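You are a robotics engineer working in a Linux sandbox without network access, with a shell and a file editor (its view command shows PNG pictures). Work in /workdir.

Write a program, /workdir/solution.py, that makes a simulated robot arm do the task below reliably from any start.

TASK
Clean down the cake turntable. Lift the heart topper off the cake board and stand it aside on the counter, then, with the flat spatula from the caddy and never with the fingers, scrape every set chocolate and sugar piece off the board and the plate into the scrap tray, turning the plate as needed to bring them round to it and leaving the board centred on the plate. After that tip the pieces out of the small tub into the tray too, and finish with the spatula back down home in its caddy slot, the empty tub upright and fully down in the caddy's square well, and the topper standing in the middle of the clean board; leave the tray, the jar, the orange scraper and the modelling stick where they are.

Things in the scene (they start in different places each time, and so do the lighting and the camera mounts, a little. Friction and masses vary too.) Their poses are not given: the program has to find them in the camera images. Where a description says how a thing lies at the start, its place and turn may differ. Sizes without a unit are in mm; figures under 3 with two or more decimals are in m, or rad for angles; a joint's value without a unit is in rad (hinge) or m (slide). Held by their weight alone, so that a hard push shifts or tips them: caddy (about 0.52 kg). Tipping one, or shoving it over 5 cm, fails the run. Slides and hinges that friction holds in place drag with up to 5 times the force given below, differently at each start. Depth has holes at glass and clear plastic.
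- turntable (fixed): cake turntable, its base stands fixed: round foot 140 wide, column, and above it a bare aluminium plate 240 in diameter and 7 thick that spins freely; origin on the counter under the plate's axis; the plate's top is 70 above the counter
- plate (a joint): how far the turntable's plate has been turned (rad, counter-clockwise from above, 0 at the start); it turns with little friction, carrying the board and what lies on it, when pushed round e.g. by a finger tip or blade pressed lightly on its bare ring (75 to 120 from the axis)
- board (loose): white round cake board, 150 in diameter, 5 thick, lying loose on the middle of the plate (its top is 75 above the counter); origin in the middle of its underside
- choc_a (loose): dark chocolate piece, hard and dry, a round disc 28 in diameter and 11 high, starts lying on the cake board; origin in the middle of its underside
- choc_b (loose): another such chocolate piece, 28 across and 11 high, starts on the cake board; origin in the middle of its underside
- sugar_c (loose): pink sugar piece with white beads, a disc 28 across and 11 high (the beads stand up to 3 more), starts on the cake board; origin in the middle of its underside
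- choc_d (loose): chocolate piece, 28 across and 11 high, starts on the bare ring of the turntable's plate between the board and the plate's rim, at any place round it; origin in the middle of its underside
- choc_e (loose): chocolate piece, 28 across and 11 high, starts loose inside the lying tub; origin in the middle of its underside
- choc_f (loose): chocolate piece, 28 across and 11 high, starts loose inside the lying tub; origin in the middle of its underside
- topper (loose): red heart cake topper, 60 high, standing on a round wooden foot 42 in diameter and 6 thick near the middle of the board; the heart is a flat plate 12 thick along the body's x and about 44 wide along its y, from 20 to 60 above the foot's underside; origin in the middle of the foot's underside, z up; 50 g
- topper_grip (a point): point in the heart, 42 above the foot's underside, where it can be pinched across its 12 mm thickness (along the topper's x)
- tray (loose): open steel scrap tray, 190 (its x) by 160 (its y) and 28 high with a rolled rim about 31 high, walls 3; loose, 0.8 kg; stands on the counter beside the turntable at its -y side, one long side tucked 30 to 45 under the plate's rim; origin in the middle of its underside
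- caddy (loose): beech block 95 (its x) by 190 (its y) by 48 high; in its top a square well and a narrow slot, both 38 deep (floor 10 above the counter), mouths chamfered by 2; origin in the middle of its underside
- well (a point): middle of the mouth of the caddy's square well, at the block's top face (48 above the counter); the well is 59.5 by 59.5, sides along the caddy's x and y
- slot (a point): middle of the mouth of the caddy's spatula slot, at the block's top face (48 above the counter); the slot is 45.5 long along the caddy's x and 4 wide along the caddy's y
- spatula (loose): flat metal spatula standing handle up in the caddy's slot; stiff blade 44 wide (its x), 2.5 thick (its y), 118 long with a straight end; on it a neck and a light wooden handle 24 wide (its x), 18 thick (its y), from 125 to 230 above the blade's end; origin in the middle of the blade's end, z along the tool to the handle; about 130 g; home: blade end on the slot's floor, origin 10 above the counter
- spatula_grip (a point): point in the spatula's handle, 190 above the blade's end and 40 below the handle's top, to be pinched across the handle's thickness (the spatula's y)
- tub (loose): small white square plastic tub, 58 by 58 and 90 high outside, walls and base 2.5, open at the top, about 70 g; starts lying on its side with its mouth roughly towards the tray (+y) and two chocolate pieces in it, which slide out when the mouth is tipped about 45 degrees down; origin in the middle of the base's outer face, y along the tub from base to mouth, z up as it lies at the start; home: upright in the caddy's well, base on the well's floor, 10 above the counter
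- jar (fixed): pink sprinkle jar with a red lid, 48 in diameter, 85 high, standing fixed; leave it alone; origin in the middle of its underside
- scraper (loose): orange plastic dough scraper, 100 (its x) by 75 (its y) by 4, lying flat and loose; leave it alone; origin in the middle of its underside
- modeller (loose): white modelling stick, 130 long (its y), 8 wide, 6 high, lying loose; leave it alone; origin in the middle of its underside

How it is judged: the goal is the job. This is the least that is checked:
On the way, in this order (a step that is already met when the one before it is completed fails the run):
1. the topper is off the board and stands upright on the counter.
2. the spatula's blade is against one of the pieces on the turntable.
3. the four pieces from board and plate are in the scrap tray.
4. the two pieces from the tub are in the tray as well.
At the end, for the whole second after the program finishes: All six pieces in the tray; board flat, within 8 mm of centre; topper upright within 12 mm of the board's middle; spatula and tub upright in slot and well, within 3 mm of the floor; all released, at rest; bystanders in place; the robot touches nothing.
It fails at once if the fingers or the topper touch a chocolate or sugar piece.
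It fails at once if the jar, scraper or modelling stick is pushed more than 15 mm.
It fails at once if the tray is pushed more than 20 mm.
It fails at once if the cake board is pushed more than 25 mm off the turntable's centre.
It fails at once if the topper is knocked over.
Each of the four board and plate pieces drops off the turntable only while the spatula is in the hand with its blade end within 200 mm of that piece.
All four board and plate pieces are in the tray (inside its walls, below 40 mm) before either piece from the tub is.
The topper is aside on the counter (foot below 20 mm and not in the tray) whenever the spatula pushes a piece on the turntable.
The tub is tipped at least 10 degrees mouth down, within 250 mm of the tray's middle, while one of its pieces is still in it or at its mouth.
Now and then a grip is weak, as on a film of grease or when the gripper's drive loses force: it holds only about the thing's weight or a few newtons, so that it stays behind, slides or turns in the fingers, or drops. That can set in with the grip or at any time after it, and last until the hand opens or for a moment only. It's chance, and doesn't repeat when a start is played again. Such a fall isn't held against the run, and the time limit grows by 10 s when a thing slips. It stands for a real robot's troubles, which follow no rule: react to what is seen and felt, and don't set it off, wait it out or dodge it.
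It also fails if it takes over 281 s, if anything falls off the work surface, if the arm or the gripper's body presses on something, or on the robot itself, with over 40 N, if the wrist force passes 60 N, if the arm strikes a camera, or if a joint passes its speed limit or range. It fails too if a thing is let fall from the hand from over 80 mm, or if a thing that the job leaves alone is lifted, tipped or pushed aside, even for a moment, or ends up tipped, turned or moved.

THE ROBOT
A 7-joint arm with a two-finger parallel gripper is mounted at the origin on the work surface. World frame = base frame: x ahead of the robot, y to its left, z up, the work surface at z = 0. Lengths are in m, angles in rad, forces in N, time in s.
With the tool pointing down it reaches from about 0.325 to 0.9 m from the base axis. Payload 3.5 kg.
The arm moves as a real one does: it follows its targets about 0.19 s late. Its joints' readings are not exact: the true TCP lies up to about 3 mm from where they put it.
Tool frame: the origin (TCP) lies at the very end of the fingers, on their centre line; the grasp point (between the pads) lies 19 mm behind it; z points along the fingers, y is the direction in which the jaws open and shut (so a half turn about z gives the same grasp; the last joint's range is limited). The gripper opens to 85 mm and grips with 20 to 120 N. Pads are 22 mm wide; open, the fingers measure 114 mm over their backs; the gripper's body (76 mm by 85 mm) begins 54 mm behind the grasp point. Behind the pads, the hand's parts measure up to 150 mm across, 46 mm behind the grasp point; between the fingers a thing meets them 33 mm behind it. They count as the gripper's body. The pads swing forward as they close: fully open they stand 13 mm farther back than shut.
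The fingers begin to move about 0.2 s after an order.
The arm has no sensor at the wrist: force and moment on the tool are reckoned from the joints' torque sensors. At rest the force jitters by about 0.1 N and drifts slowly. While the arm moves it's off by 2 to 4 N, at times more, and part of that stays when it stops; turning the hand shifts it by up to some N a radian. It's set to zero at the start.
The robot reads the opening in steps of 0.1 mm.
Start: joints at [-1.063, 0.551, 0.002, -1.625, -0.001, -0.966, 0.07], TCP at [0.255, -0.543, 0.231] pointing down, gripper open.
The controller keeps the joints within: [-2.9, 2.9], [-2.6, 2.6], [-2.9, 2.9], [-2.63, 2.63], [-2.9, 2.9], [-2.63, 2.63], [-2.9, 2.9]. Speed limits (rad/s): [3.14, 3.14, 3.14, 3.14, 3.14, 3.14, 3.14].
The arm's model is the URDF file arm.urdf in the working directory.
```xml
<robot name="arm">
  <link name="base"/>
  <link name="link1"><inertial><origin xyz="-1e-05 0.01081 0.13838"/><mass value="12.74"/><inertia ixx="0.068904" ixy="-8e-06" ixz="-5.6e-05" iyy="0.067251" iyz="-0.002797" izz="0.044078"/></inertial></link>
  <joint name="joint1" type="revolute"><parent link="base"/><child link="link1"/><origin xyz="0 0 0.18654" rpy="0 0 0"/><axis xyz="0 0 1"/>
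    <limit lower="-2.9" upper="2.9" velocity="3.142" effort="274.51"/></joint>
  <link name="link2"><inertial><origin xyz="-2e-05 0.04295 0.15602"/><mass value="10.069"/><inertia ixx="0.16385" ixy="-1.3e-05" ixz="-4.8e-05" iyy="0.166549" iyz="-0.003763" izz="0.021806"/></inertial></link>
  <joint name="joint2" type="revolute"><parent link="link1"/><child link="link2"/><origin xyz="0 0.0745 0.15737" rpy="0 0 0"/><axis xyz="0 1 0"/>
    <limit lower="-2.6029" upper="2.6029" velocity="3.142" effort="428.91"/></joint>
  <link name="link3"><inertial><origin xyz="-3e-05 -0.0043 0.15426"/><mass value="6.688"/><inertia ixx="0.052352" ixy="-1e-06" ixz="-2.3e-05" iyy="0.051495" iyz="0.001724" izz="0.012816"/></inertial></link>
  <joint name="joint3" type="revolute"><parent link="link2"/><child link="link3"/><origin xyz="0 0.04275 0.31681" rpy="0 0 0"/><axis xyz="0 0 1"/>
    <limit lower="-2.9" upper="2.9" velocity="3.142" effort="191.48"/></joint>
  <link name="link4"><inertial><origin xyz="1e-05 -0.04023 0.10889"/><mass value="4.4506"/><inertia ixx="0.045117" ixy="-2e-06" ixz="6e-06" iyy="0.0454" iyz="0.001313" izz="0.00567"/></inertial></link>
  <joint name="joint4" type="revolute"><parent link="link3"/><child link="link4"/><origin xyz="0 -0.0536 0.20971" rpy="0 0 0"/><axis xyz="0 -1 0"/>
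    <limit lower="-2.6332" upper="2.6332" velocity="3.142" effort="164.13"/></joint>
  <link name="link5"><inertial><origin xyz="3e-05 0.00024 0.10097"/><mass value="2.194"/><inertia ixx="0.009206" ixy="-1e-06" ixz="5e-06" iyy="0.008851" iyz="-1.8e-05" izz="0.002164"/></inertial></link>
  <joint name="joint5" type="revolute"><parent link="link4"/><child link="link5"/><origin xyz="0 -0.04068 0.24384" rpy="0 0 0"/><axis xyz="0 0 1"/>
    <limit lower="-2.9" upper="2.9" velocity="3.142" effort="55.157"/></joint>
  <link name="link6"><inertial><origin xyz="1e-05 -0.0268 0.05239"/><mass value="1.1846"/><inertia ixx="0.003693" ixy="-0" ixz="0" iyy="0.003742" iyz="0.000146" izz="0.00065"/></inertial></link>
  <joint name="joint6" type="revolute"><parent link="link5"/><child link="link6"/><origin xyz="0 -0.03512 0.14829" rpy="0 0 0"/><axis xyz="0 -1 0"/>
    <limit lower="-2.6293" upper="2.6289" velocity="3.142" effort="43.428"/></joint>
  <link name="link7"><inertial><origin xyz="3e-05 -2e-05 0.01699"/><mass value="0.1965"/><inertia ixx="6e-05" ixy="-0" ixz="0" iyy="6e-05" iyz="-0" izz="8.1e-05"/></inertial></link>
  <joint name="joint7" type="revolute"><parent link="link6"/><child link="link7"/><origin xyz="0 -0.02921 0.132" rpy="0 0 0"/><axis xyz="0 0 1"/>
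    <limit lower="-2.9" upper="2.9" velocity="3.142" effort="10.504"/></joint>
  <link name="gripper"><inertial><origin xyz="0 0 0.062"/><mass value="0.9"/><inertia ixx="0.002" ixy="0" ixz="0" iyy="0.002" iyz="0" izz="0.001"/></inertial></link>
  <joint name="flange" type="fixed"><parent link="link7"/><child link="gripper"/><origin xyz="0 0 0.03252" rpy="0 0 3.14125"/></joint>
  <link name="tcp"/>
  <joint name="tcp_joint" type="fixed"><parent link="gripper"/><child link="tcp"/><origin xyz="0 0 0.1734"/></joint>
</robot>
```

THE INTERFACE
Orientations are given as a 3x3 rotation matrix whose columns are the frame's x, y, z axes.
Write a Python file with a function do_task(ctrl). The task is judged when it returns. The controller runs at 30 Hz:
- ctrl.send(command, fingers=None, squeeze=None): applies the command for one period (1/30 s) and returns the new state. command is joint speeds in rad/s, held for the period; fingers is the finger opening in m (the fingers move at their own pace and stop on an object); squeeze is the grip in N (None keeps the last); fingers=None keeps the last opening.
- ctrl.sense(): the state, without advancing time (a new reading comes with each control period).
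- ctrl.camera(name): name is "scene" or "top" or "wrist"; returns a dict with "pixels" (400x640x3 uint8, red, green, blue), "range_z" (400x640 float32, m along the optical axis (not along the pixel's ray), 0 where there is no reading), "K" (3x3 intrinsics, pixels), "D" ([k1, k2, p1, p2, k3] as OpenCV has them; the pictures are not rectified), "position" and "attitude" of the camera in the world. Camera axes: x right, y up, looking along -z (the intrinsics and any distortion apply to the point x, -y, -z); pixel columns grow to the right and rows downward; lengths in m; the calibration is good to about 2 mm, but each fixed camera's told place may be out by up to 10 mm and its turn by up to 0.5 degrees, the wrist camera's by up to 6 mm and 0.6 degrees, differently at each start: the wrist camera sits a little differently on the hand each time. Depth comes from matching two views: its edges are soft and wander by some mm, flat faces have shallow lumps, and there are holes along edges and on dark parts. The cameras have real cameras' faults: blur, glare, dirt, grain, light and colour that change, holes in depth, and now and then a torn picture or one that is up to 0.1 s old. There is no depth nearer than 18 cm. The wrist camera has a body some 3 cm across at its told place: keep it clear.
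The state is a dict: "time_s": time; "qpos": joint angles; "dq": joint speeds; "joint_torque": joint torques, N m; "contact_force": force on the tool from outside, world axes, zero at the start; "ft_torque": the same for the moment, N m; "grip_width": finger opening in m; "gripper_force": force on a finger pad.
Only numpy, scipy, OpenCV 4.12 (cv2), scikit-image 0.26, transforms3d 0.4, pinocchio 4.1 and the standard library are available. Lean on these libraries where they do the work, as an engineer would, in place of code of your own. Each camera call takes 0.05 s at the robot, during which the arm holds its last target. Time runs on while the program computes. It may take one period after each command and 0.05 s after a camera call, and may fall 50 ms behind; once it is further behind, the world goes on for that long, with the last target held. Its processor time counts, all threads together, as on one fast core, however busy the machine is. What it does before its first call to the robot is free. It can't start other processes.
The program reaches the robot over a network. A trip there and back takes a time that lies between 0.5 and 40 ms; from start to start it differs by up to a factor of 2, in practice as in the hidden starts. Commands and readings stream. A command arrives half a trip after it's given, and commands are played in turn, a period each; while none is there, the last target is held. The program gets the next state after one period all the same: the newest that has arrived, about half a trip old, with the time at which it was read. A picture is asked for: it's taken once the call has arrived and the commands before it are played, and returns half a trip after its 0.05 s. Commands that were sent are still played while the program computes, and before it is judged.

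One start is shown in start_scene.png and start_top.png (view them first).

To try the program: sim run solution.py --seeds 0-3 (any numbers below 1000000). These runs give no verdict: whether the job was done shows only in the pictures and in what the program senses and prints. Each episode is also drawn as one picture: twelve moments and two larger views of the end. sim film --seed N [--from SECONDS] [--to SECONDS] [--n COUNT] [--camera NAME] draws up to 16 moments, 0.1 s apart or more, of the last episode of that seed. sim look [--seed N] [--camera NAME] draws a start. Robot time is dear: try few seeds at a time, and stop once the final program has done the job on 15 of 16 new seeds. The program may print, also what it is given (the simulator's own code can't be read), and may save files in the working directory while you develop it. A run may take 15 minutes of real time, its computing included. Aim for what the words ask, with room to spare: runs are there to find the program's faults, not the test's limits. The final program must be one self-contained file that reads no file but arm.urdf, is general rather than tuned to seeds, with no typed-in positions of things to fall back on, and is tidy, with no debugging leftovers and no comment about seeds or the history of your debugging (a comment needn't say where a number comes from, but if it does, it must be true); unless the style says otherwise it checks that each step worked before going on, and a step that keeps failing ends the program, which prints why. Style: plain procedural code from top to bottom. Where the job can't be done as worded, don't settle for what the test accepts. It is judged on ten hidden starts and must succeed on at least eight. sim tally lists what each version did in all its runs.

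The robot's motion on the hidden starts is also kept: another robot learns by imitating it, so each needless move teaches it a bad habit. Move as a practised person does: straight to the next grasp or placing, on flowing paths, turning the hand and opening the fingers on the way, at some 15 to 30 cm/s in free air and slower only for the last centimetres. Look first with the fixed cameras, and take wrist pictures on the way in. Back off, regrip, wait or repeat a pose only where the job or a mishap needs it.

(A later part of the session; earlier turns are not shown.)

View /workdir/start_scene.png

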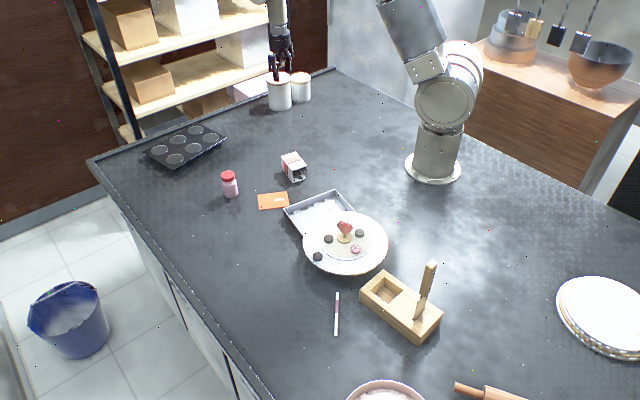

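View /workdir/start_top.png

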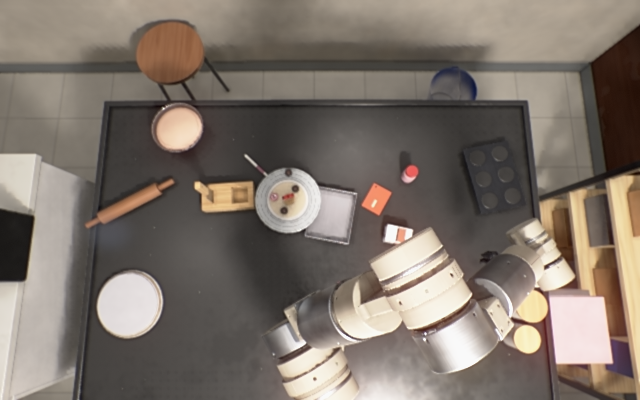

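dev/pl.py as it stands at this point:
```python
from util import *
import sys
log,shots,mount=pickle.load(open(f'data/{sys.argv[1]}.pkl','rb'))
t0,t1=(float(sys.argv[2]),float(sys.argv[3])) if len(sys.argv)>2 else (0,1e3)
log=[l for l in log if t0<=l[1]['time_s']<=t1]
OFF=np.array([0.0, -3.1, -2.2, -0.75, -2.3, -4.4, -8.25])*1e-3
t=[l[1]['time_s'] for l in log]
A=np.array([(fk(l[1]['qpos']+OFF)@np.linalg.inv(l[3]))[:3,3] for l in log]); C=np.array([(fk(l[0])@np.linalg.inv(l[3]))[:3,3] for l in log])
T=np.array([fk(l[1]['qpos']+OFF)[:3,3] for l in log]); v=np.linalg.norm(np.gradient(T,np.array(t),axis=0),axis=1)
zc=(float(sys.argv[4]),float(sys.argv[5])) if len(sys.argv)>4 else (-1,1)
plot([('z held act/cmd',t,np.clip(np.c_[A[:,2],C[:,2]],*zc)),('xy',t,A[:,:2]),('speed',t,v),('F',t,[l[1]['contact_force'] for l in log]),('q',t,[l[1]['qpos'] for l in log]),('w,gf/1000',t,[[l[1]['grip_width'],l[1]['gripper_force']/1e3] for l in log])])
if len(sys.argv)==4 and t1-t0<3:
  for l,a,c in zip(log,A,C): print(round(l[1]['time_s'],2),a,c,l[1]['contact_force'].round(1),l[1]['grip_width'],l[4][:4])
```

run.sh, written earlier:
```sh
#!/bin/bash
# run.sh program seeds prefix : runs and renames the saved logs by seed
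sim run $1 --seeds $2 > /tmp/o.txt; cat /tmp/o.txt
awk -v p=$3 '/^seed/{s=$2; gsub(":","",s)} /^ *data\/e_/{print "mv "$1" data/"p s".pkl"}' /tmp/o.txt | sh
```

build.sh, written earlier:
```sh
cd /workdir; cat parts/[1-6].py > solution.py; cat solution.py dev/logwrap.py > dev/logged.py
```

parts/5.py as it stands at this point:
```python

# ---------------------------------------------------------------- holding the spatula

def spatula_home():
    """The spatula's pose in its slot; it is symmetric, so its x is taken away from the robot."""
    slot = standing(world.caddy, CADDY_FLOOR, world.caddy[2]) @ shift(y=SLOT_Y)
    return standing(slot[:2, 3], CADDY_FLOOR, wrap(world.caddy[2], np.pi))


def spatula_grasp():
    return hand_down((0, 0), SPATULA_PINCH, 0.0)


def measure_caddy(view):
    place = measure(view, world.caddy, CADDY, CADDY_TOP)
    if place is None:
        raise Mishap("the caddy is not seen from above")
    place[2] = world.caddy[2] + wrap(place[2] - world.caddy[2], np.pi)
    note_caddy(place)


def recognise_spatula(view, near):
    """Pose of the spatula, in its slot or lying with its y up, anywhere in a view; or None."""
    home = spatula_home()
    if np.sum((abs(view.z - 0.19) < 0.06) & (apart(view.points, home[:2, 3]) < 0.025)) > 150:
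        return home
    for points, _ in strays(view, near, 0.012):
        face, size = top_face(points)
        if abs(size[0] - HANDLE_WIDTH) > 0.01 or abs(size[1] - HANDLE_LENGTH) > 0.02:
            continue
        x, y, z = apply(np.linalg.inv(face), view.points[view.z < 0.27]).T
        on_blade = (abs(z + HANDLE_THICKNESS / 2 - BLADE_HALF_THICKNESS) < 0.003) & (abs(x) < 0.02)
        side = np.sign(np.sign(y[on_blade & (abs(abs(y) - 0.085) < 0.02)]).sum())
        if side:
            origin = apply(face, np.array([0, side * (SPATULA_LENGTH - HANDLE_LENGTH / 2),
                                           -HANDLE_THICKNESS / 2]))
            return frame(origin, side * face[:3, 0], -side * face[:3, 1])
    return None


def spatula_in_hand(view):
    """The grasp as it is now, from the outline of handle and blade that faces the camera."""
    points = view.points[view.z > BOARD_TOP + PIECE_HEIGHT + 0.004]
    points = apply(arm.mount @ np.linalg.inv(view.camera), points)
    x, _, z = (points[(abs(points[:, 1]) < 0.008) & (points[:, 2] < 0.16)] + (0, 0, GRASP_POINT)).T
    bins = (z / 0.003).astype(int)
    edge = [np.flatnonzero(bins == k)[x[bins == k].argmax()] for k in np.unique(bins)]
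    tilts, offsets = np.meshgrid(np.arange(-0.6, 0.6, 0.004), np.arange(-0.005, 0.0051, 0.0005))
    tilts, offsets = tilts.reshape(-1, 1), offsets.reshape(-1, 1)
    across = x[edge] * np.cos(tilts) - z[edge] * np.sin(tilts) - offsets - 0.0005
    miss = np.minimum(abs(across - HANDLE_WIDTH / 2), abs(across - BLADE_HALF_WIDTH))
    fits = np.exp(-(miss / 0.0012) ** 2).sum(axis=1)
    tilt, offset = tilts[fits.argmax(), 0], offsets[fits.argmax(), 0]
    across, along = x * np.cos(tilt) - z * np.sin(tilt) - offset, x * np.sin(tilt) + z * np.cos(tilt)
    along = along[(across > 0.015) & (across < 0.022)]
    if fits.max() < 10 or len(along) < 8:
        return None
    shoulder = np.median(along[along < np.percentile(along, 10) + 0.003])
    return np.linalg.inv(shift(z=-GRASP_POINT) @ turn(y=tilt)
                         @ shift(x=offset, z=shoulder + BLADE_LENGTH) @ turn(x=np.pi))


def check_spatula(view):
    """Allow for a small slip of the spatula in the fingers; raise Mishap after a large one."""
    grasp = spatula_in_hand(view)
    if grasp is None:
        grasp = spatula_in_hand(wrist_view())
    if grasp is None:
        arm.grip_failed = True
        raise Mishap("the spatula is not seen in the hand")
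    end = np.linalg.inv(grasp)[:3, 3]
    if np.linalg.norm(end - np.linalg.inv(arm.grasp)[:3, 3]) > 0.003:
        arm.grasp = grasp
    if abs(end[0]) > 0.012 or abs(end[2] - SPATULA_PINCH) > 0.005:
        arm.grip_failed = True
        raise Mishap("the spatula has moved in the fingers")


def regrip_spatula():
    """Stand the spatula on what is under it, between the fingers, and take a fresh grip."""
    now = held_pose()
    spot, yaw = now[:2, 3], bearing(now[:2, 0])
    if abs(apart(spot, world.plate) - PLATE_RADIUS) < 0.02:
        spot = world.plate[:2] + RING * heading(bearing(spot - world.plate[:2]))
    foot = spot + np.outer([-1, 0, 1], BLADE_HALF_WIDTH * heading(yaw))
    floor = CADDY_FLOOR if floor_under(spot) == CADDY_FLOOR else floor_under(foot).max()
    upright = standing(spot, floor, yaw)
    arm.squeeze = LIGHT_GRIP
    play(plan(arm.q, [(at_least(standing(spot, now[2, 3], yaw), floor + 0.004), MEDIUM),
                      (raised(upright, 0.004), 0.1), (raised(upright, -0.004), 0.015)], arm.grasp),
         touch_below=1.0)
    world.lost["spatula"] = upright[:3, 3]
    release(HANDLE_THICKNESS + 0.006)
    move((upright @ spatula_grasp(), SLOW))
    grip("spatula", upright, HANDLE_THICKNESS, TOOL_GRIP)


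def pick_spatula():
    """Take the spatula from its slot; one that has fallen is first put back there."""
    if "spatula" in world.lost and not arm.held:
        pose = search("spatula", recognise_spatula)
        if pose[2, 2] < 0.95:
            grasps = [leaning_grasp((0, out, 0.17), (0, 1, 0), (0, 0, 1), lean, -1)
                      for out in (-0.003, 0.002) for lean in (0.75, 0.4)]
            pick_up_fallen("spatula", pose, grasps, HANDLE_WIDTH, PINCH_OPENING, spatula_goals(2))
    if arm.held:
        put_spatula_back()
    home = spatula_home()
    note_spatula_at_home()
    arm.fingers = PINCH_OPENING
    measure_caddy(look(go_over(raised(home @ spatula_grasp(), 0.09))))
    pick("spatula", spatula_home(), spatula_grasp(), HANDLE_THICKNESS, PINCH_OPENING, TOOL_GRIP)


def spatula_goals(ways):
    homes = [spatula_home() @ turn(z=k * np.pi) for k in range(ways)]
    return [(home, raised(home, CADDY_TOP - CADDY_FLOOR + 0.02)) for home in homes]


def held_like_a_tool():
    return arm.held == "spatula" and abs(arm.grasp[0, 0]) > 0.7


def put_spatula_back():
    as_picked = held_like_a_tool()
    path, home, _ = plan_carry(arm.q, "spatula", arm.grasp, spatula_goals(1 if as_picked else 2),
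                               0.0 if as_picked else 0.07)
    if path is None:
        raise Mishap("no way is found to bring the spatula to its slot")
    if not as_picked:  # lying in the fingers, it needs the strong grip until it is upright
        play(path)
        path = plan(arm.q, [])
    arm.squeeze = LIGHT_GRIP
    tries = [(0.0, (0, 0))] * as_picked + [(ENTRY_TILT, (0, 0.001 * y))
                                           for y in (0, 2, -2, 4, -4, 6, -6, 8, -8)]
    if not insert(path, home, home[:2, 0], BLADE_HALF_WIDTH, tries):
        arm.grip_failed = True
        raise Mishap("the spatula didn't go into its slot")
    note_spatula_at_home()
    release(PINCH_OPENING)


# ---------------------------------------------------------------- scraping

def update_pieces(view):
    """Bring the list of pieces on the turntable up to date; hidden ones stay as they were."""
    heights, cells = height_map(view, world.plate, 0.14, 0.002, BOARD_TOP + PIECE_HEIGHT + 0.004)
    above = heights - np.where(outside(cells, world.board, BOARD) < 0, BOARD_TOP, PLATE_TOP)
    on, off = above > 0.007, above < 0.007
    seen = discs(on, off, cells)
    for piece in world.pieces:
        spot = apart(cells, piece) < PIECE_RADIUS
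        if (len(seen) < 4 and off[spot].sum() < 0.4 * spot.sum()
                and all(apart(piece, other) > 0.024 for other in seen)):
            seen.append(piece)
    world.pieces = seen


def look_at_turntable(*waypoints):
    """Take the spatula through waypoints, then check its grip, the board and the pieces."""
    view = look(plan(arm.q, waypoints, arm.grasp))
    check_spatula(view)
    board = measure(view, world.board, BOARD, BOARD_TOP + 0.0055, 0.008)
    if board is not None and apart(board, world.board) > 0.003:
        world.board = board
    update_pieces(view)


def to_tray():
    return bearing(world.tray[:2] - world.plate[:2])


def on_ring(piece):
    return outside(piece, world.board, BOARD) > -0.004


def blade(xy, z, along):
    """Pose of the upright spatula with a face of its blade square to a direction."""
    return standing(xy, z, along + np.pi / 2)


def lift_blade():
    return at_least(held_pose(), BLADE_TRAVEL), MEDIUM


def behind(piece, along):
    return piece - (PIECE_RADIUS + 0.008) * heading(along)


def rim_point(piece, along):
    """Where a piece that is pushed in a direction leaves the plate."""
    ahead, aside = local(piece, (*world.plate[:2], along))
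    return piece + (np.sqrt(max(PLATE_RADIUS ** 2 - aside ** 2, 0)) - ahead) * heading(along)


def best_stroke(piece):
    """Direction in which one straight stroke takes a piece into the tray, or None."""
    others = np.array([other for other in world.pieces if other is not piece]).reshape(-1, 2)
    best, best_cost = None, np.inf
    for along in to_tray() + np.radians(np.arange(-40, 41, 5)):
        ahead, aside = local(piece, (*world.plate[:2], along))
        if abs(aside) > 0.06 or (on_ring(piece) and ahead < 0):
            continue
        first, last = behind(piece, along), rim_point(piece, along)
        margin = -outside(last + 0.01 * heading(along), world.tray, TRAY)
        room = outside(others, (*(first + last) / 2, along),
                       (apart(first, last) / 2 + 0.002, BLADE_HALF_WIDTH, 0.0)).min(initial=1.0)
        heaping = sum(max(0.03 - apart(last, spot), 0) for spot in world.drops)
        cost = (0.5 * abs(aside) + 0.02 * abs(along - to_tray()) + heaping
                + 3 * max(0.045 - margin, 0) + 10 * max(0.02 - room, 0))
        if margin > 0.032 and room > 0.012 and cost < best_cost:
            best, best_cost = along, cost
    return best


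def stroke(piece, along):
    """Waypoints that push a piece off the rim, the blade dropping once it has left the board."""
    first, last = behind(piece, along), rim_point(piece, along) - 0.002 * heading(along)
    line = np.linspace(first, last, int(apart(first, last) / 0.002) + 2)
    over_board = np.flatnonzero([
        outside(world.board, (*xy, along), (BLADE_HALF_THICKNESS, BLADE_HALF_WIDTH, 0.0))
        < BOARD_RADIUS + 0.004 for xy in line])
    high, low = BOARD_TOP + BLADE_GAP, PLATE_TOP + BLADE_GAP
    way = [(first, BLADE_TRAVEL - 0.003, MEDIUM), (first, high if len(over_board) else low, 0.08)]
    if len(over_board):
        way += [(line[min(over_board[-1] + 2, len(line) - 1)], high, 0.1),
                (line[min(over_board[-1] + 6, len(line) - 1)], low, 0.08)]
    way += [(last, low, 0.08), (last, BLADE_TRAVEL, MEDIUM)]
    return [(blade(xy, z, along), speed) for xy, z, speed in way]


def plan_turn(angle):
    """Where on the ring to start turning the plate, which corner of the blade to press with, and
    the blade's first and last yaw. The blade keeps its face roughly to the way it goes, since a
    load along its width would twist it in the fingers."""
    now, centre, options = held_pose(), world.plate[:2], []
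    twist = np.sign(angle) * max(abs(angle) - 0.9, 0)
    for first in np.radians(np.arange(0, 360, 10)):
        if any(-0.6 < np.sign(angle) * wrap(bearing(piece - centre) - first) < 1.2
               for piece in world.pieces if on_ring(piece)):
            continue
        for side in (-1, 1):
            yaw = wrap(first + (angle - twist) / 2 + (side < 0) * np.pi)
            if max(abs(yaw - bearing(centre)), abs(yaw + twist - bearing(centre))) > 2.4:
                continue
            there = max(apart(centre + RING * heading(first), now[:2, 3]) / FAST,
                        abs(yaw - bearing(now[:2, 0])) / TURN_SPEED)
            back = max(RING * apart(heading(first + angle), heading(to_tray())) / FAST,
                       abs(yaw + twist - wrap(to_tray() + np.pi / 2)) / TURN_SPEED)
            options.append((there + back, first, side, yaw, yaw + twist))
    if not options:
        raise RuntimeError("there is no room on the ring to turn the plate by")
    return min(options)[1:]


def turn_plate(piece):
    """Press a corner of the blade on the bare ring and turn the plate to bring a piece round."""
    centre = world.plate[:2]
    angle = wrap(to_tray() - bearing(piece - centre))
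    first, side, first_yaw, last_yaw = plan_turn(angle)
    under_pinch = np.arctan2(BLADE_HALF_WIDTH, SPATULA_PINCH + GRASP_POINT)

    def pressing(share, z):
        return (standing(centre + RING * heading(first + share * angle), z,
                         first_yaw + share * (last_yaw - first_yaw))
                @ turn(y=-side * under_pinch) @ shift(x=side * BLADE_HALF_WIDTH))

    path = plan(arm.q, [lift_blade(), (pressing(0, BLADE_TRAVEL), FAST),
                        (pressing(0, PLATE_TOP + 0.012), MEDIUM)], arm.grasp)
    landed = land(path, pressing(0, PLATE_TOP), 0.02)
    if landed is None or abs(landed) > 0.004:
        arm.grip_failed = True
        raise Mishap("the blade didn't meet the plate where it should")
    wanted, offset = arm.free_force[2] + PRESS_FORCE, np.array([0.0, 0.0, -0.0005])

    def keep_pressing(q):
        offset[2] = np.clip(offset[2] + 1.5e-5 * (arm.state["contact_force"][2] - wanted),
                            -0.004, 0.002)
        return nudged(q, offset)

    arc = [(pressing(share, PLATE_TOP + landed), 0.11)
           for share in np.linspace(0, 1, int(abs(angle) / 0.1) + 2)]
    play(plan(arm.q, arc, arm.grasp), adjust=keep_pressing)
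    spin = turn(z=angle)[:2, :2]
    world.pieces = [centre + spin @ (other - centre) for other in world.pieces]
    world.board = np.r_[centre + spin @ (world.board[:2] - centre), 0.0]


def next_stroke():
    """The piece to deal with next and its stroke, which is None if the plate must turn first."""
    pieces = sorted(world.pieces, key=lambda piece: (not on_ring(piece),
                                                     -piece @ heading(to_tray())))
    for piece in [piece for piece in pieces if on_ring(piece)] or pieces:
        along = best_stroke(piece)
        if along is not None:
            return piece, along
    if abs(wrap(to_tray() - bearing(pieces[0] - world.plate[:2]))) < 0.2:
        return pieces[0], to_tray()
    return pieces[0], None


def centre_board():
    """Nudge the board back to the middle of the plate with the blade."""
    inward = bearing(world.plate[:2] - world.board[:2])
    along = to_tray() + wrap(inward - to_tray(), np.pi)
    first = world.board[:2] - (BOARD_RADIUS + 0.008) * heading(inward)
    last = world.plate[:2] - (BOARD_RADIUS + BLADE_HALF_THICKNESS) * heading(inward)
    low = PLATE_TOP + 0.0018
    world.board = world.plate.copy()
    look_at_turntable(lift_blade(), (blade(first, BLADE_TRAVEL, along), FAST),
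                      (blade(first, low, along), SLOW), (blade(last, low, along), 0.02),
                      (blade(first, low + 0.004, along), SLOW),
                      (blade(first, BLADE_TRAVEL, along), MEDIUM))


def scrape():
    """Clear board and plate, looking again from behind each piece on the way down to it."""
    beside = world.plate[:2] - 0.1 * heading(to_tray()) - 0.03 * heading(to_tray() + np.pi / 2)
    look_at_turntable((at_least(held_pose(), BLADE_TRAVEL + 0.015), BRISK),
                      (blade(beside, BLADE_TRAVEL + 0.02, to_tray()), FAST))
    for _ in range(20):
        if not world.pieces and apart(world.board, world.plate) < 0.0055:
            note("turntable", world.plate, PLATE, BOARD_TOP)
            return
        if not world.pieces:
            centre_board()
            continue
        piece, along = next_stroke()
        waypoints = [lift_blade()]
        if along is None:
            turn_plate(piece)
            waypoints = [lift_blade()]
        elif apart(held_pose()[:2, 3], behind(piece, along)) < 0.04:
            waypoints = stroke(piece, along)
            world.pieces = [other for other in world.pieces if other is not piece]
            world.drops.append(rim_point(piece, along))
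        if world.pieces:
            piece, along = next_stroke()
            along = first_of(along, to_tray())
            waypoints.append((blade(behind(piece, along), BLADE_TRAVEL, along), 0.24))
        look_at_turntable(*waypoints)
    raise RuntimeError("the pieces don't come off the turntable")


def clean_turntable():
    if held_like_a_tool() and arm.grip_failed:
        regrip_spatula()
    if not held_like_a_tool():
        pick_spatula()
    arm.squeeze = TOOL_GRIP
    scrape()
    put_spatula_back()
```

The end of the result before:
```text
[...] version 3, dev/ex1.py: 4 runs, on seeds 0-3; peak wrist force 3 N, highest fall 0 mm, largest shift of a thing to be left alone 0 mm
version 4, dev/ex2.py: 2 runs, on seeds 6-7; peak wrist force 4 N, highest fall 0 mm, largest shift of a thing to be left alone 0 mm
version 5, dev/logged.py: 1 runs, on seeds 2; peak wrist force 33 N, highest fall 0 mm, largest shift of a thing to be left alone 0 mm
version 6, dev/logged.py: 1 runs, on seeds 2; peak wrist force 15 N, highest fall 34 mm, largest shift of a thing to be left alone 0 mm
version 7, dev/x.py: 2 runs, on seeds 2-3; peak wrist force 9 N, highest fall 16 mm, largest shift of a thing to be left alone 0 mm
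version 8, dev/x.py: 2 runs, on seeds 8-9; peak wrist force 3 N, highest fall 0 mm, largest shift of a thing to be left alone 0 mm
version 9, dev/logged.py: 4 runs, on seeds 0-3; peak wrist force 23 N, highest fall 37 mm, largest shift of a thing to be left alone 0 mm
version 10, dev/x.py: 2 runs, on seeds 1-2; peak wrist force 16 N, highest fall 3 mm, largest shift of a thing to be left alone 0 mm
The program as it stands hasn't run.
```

```bash
cd /workdir && time dev/run.sh dev/logged.py 0-3 r
```

```text
seed 0: ran (36.93 s, 0.46 s of it while the program computed)
  peaks (forces smoothed over 0.04 s; joint_speed as a share of its limit): {'wrist_N': 12.22, 'joint_speed': 0.45}
  printed:
    At 14.1 s the grip on the spatula went slack.
    Traceback (most recent call last):
      File "/workdir/dev/logged.py", line 1763, in do_task
        _task(SimpleNamespace(send=send, camera=camera, sense=ctrl.sense))
        ~~~~~^^^^^^^^^^^^^^^^^^^^^^^^^^^^^^^^^^^^^^^^^^^^^^^^^^^^^^^^^^^^^
      File "/workdir/dev/logged.py", line 1743, in do_task
        attempt(clean_turntable)
        ~~~~~~~^^^^^^^^^^^^^^^^^
      File "/workdir/dev/logged.py", line 1727, in attempt
        return job()
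      File "/workdir/dev/logged.py", line 1482, in clean_turntable
        put_spatula_back()
        ~~~~~~~~~~~~~~~~^^
      File "/workdir/dev/logged.py", line 1264, in put_spatula_back
        tries = [(0.0, (0, 0))] * as_picked + [(ENTRY_TILT, (0, 0.001 * y))
                ~~~~~~~~~~~~~~~~^~~~~~~~~~~
    TypeError: can't multiply sequence by non-int of type 'numpy.bool'
    data/e_1799222436554152.pkl
seed 1: ran (33.45 s, 0.47 s of it while the program computed)
  peaks (forces smoothed over 0.04 s; joint_speed as a share of its limit): {'wrist_N': 11.11, 'joint_speed': 0.43}
  printed:
    Traceback (most recent call last):
      File "/workdir/dev/logged.py", line 1763, in do_task
        _task(SimpleNamespace(send=send, camera=camera, sense=ctrl.sense))
        ~~~~~^^^^^^^^^^^^^^^^^^^^^^^^^^^^^^^^^^^^^^^^^^^^^^^^^^^^^^^^^^^^^
      File "/workdir/dev/logged.py", line 1743, in do_task
        attempt(clean_turntable)
        ~~~~~~~^^^^^^^^^^^^^^^^^
      File "/workdir/dev/logged.py", line 1727, in attempt
        return job()
      File "/workdir/dev/logged.py", line 1482, in clean_turntable
        put_spatula_back()
        ~~~~~~~~~~~~~~~~^^
      File "/workdir/dev/logged.py", line 1264, in put_spatula_back
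        tries = [(0.0, (0, 0))] * as_picked + [(ENTRY_TILT, (0, 0.001 * y))
                ~~~~~~~~~~~~~~~~^~~~~~~~~~~
    TypeError: can't multiply sequence by non-int of type 'numpy.bool'
    data/e_1799222439886007.pkl
seed 2: ran (32.04 s, 0.47 s of it while the program computed)
  peaks (forces smoothed over 0.04 s; joint_speed as a share of its limit): {'wrist_N': 13.92, 'joint_speed': 0.44}
  printed:
    Traceback (most recent call last):
      File "/workdir/dev/logged.py", line 1763, in do_task
        _task(SimpleNamespace(send=send, camera=camera, sense=ctrl.sense))
        ~~~~~^^^^^^^^^^^^^^^^^^^^^^^^^^^^^^^^^^^^^^^^^^^^^^^^^^^^^^^^^^^^^
      File "/workdir/dev/logged.py", line 1743, in do_task
        attempt(clean_turntable)
        ~~~~~~~^^^^^^^^^^^^^^^^^
      File "/workdir/dev/logged.py", line 1727, in attempt
        return job()
      File "/workdir/dev/logged.py", line 1482, in clean_turntable
        put_spatula_back()
        ~~~~~~~~~~~~~~~~^^
      File "/workdir/dev/logged.py", line 1264, in put_spatula_back
        tries = [(0.0, (0, 0))] * as_picked + [(ENTRY_TILT, (0, 0.001 * y))
                ~~~~~~~~~~~~~~~~^~~~~~~~~~~
    TypeError: can't multiply sequence by non-int of type 'numpy.bool'
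    data/e_1799222430406465.pkl
seed 3: ran (36.39 s, 0.48 s of it while the program computed)
  peaks (forces smoothed over 0.04 s; joint_speed as a share of its limit): {'wrist_N': 13.83, 'joint_speed': 0.51}
  printed:
    Traceback (most recent call last):
      File "/workdir/dev/logged.py", line 1763, in do_task
        _task(SimpleNamespace(send=send, camera=camera, sense=ctrl.sense))
        ~~~~~^^^^^^^^^^^^^^^^^^^^^^^^^^^^^^^^^^^^^^^^^^^^^^^^^^^^^^^^^^^^^
      File "/workdir/dev/logged.py", line 1743, in do_task
        attempt(clean_turntable)
        ~~~~~~~^^^^^^^^^^^^^^^^^
      File "/workdir/dev/logged.py", line 1727, in attempt
        return job()
      File "/workdir/dev/logged.py", line 1482, in clean_turntable
        put_spatula_back()
        ~~~~~~~~~~~~~~~~^^
      File "/workdir/dev/logged.py", line 1264, in put_spatula_back
        tries = [(0.0, (0, 0))] * as_picked + [(ENTRY_TILT, (0, 0.001 * y))
                ~~~~~~~~~~~~~~~~^~~~~~~~~~~
    TypeError: can't multiply sequence by non-int of type 'numpy.bool'
    data/e_1799222441246073.pkl
seed 0 drawn, picture: /workdir/pics/film_36_0.png
seed 1 drawn, picture: /workdir/pics/film_36_1.png
seed 2 drawn, picture: /workdir/pics/film_36_2.png
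seed 3 drawn, picture: /workdir/pics/film_36_3.png
4 run

real	0m43.718s
user	0m0.034s
sys	0m0.037s
```

```bash
cd /workdir && sed -i 's/return arm.held == "spatula" and abs(arm.grasp\[0, 0\]) > 0.7/return arm.held == "spatula" and bool(abs(arm.grasp[0, 0]) > 0.7)/' parts/5.py && sh dev/build.sh && python3 dev/pl.py r0 10 22
```

View /workdir/pics/p.png

View /workdir/pics/film_36_0.png

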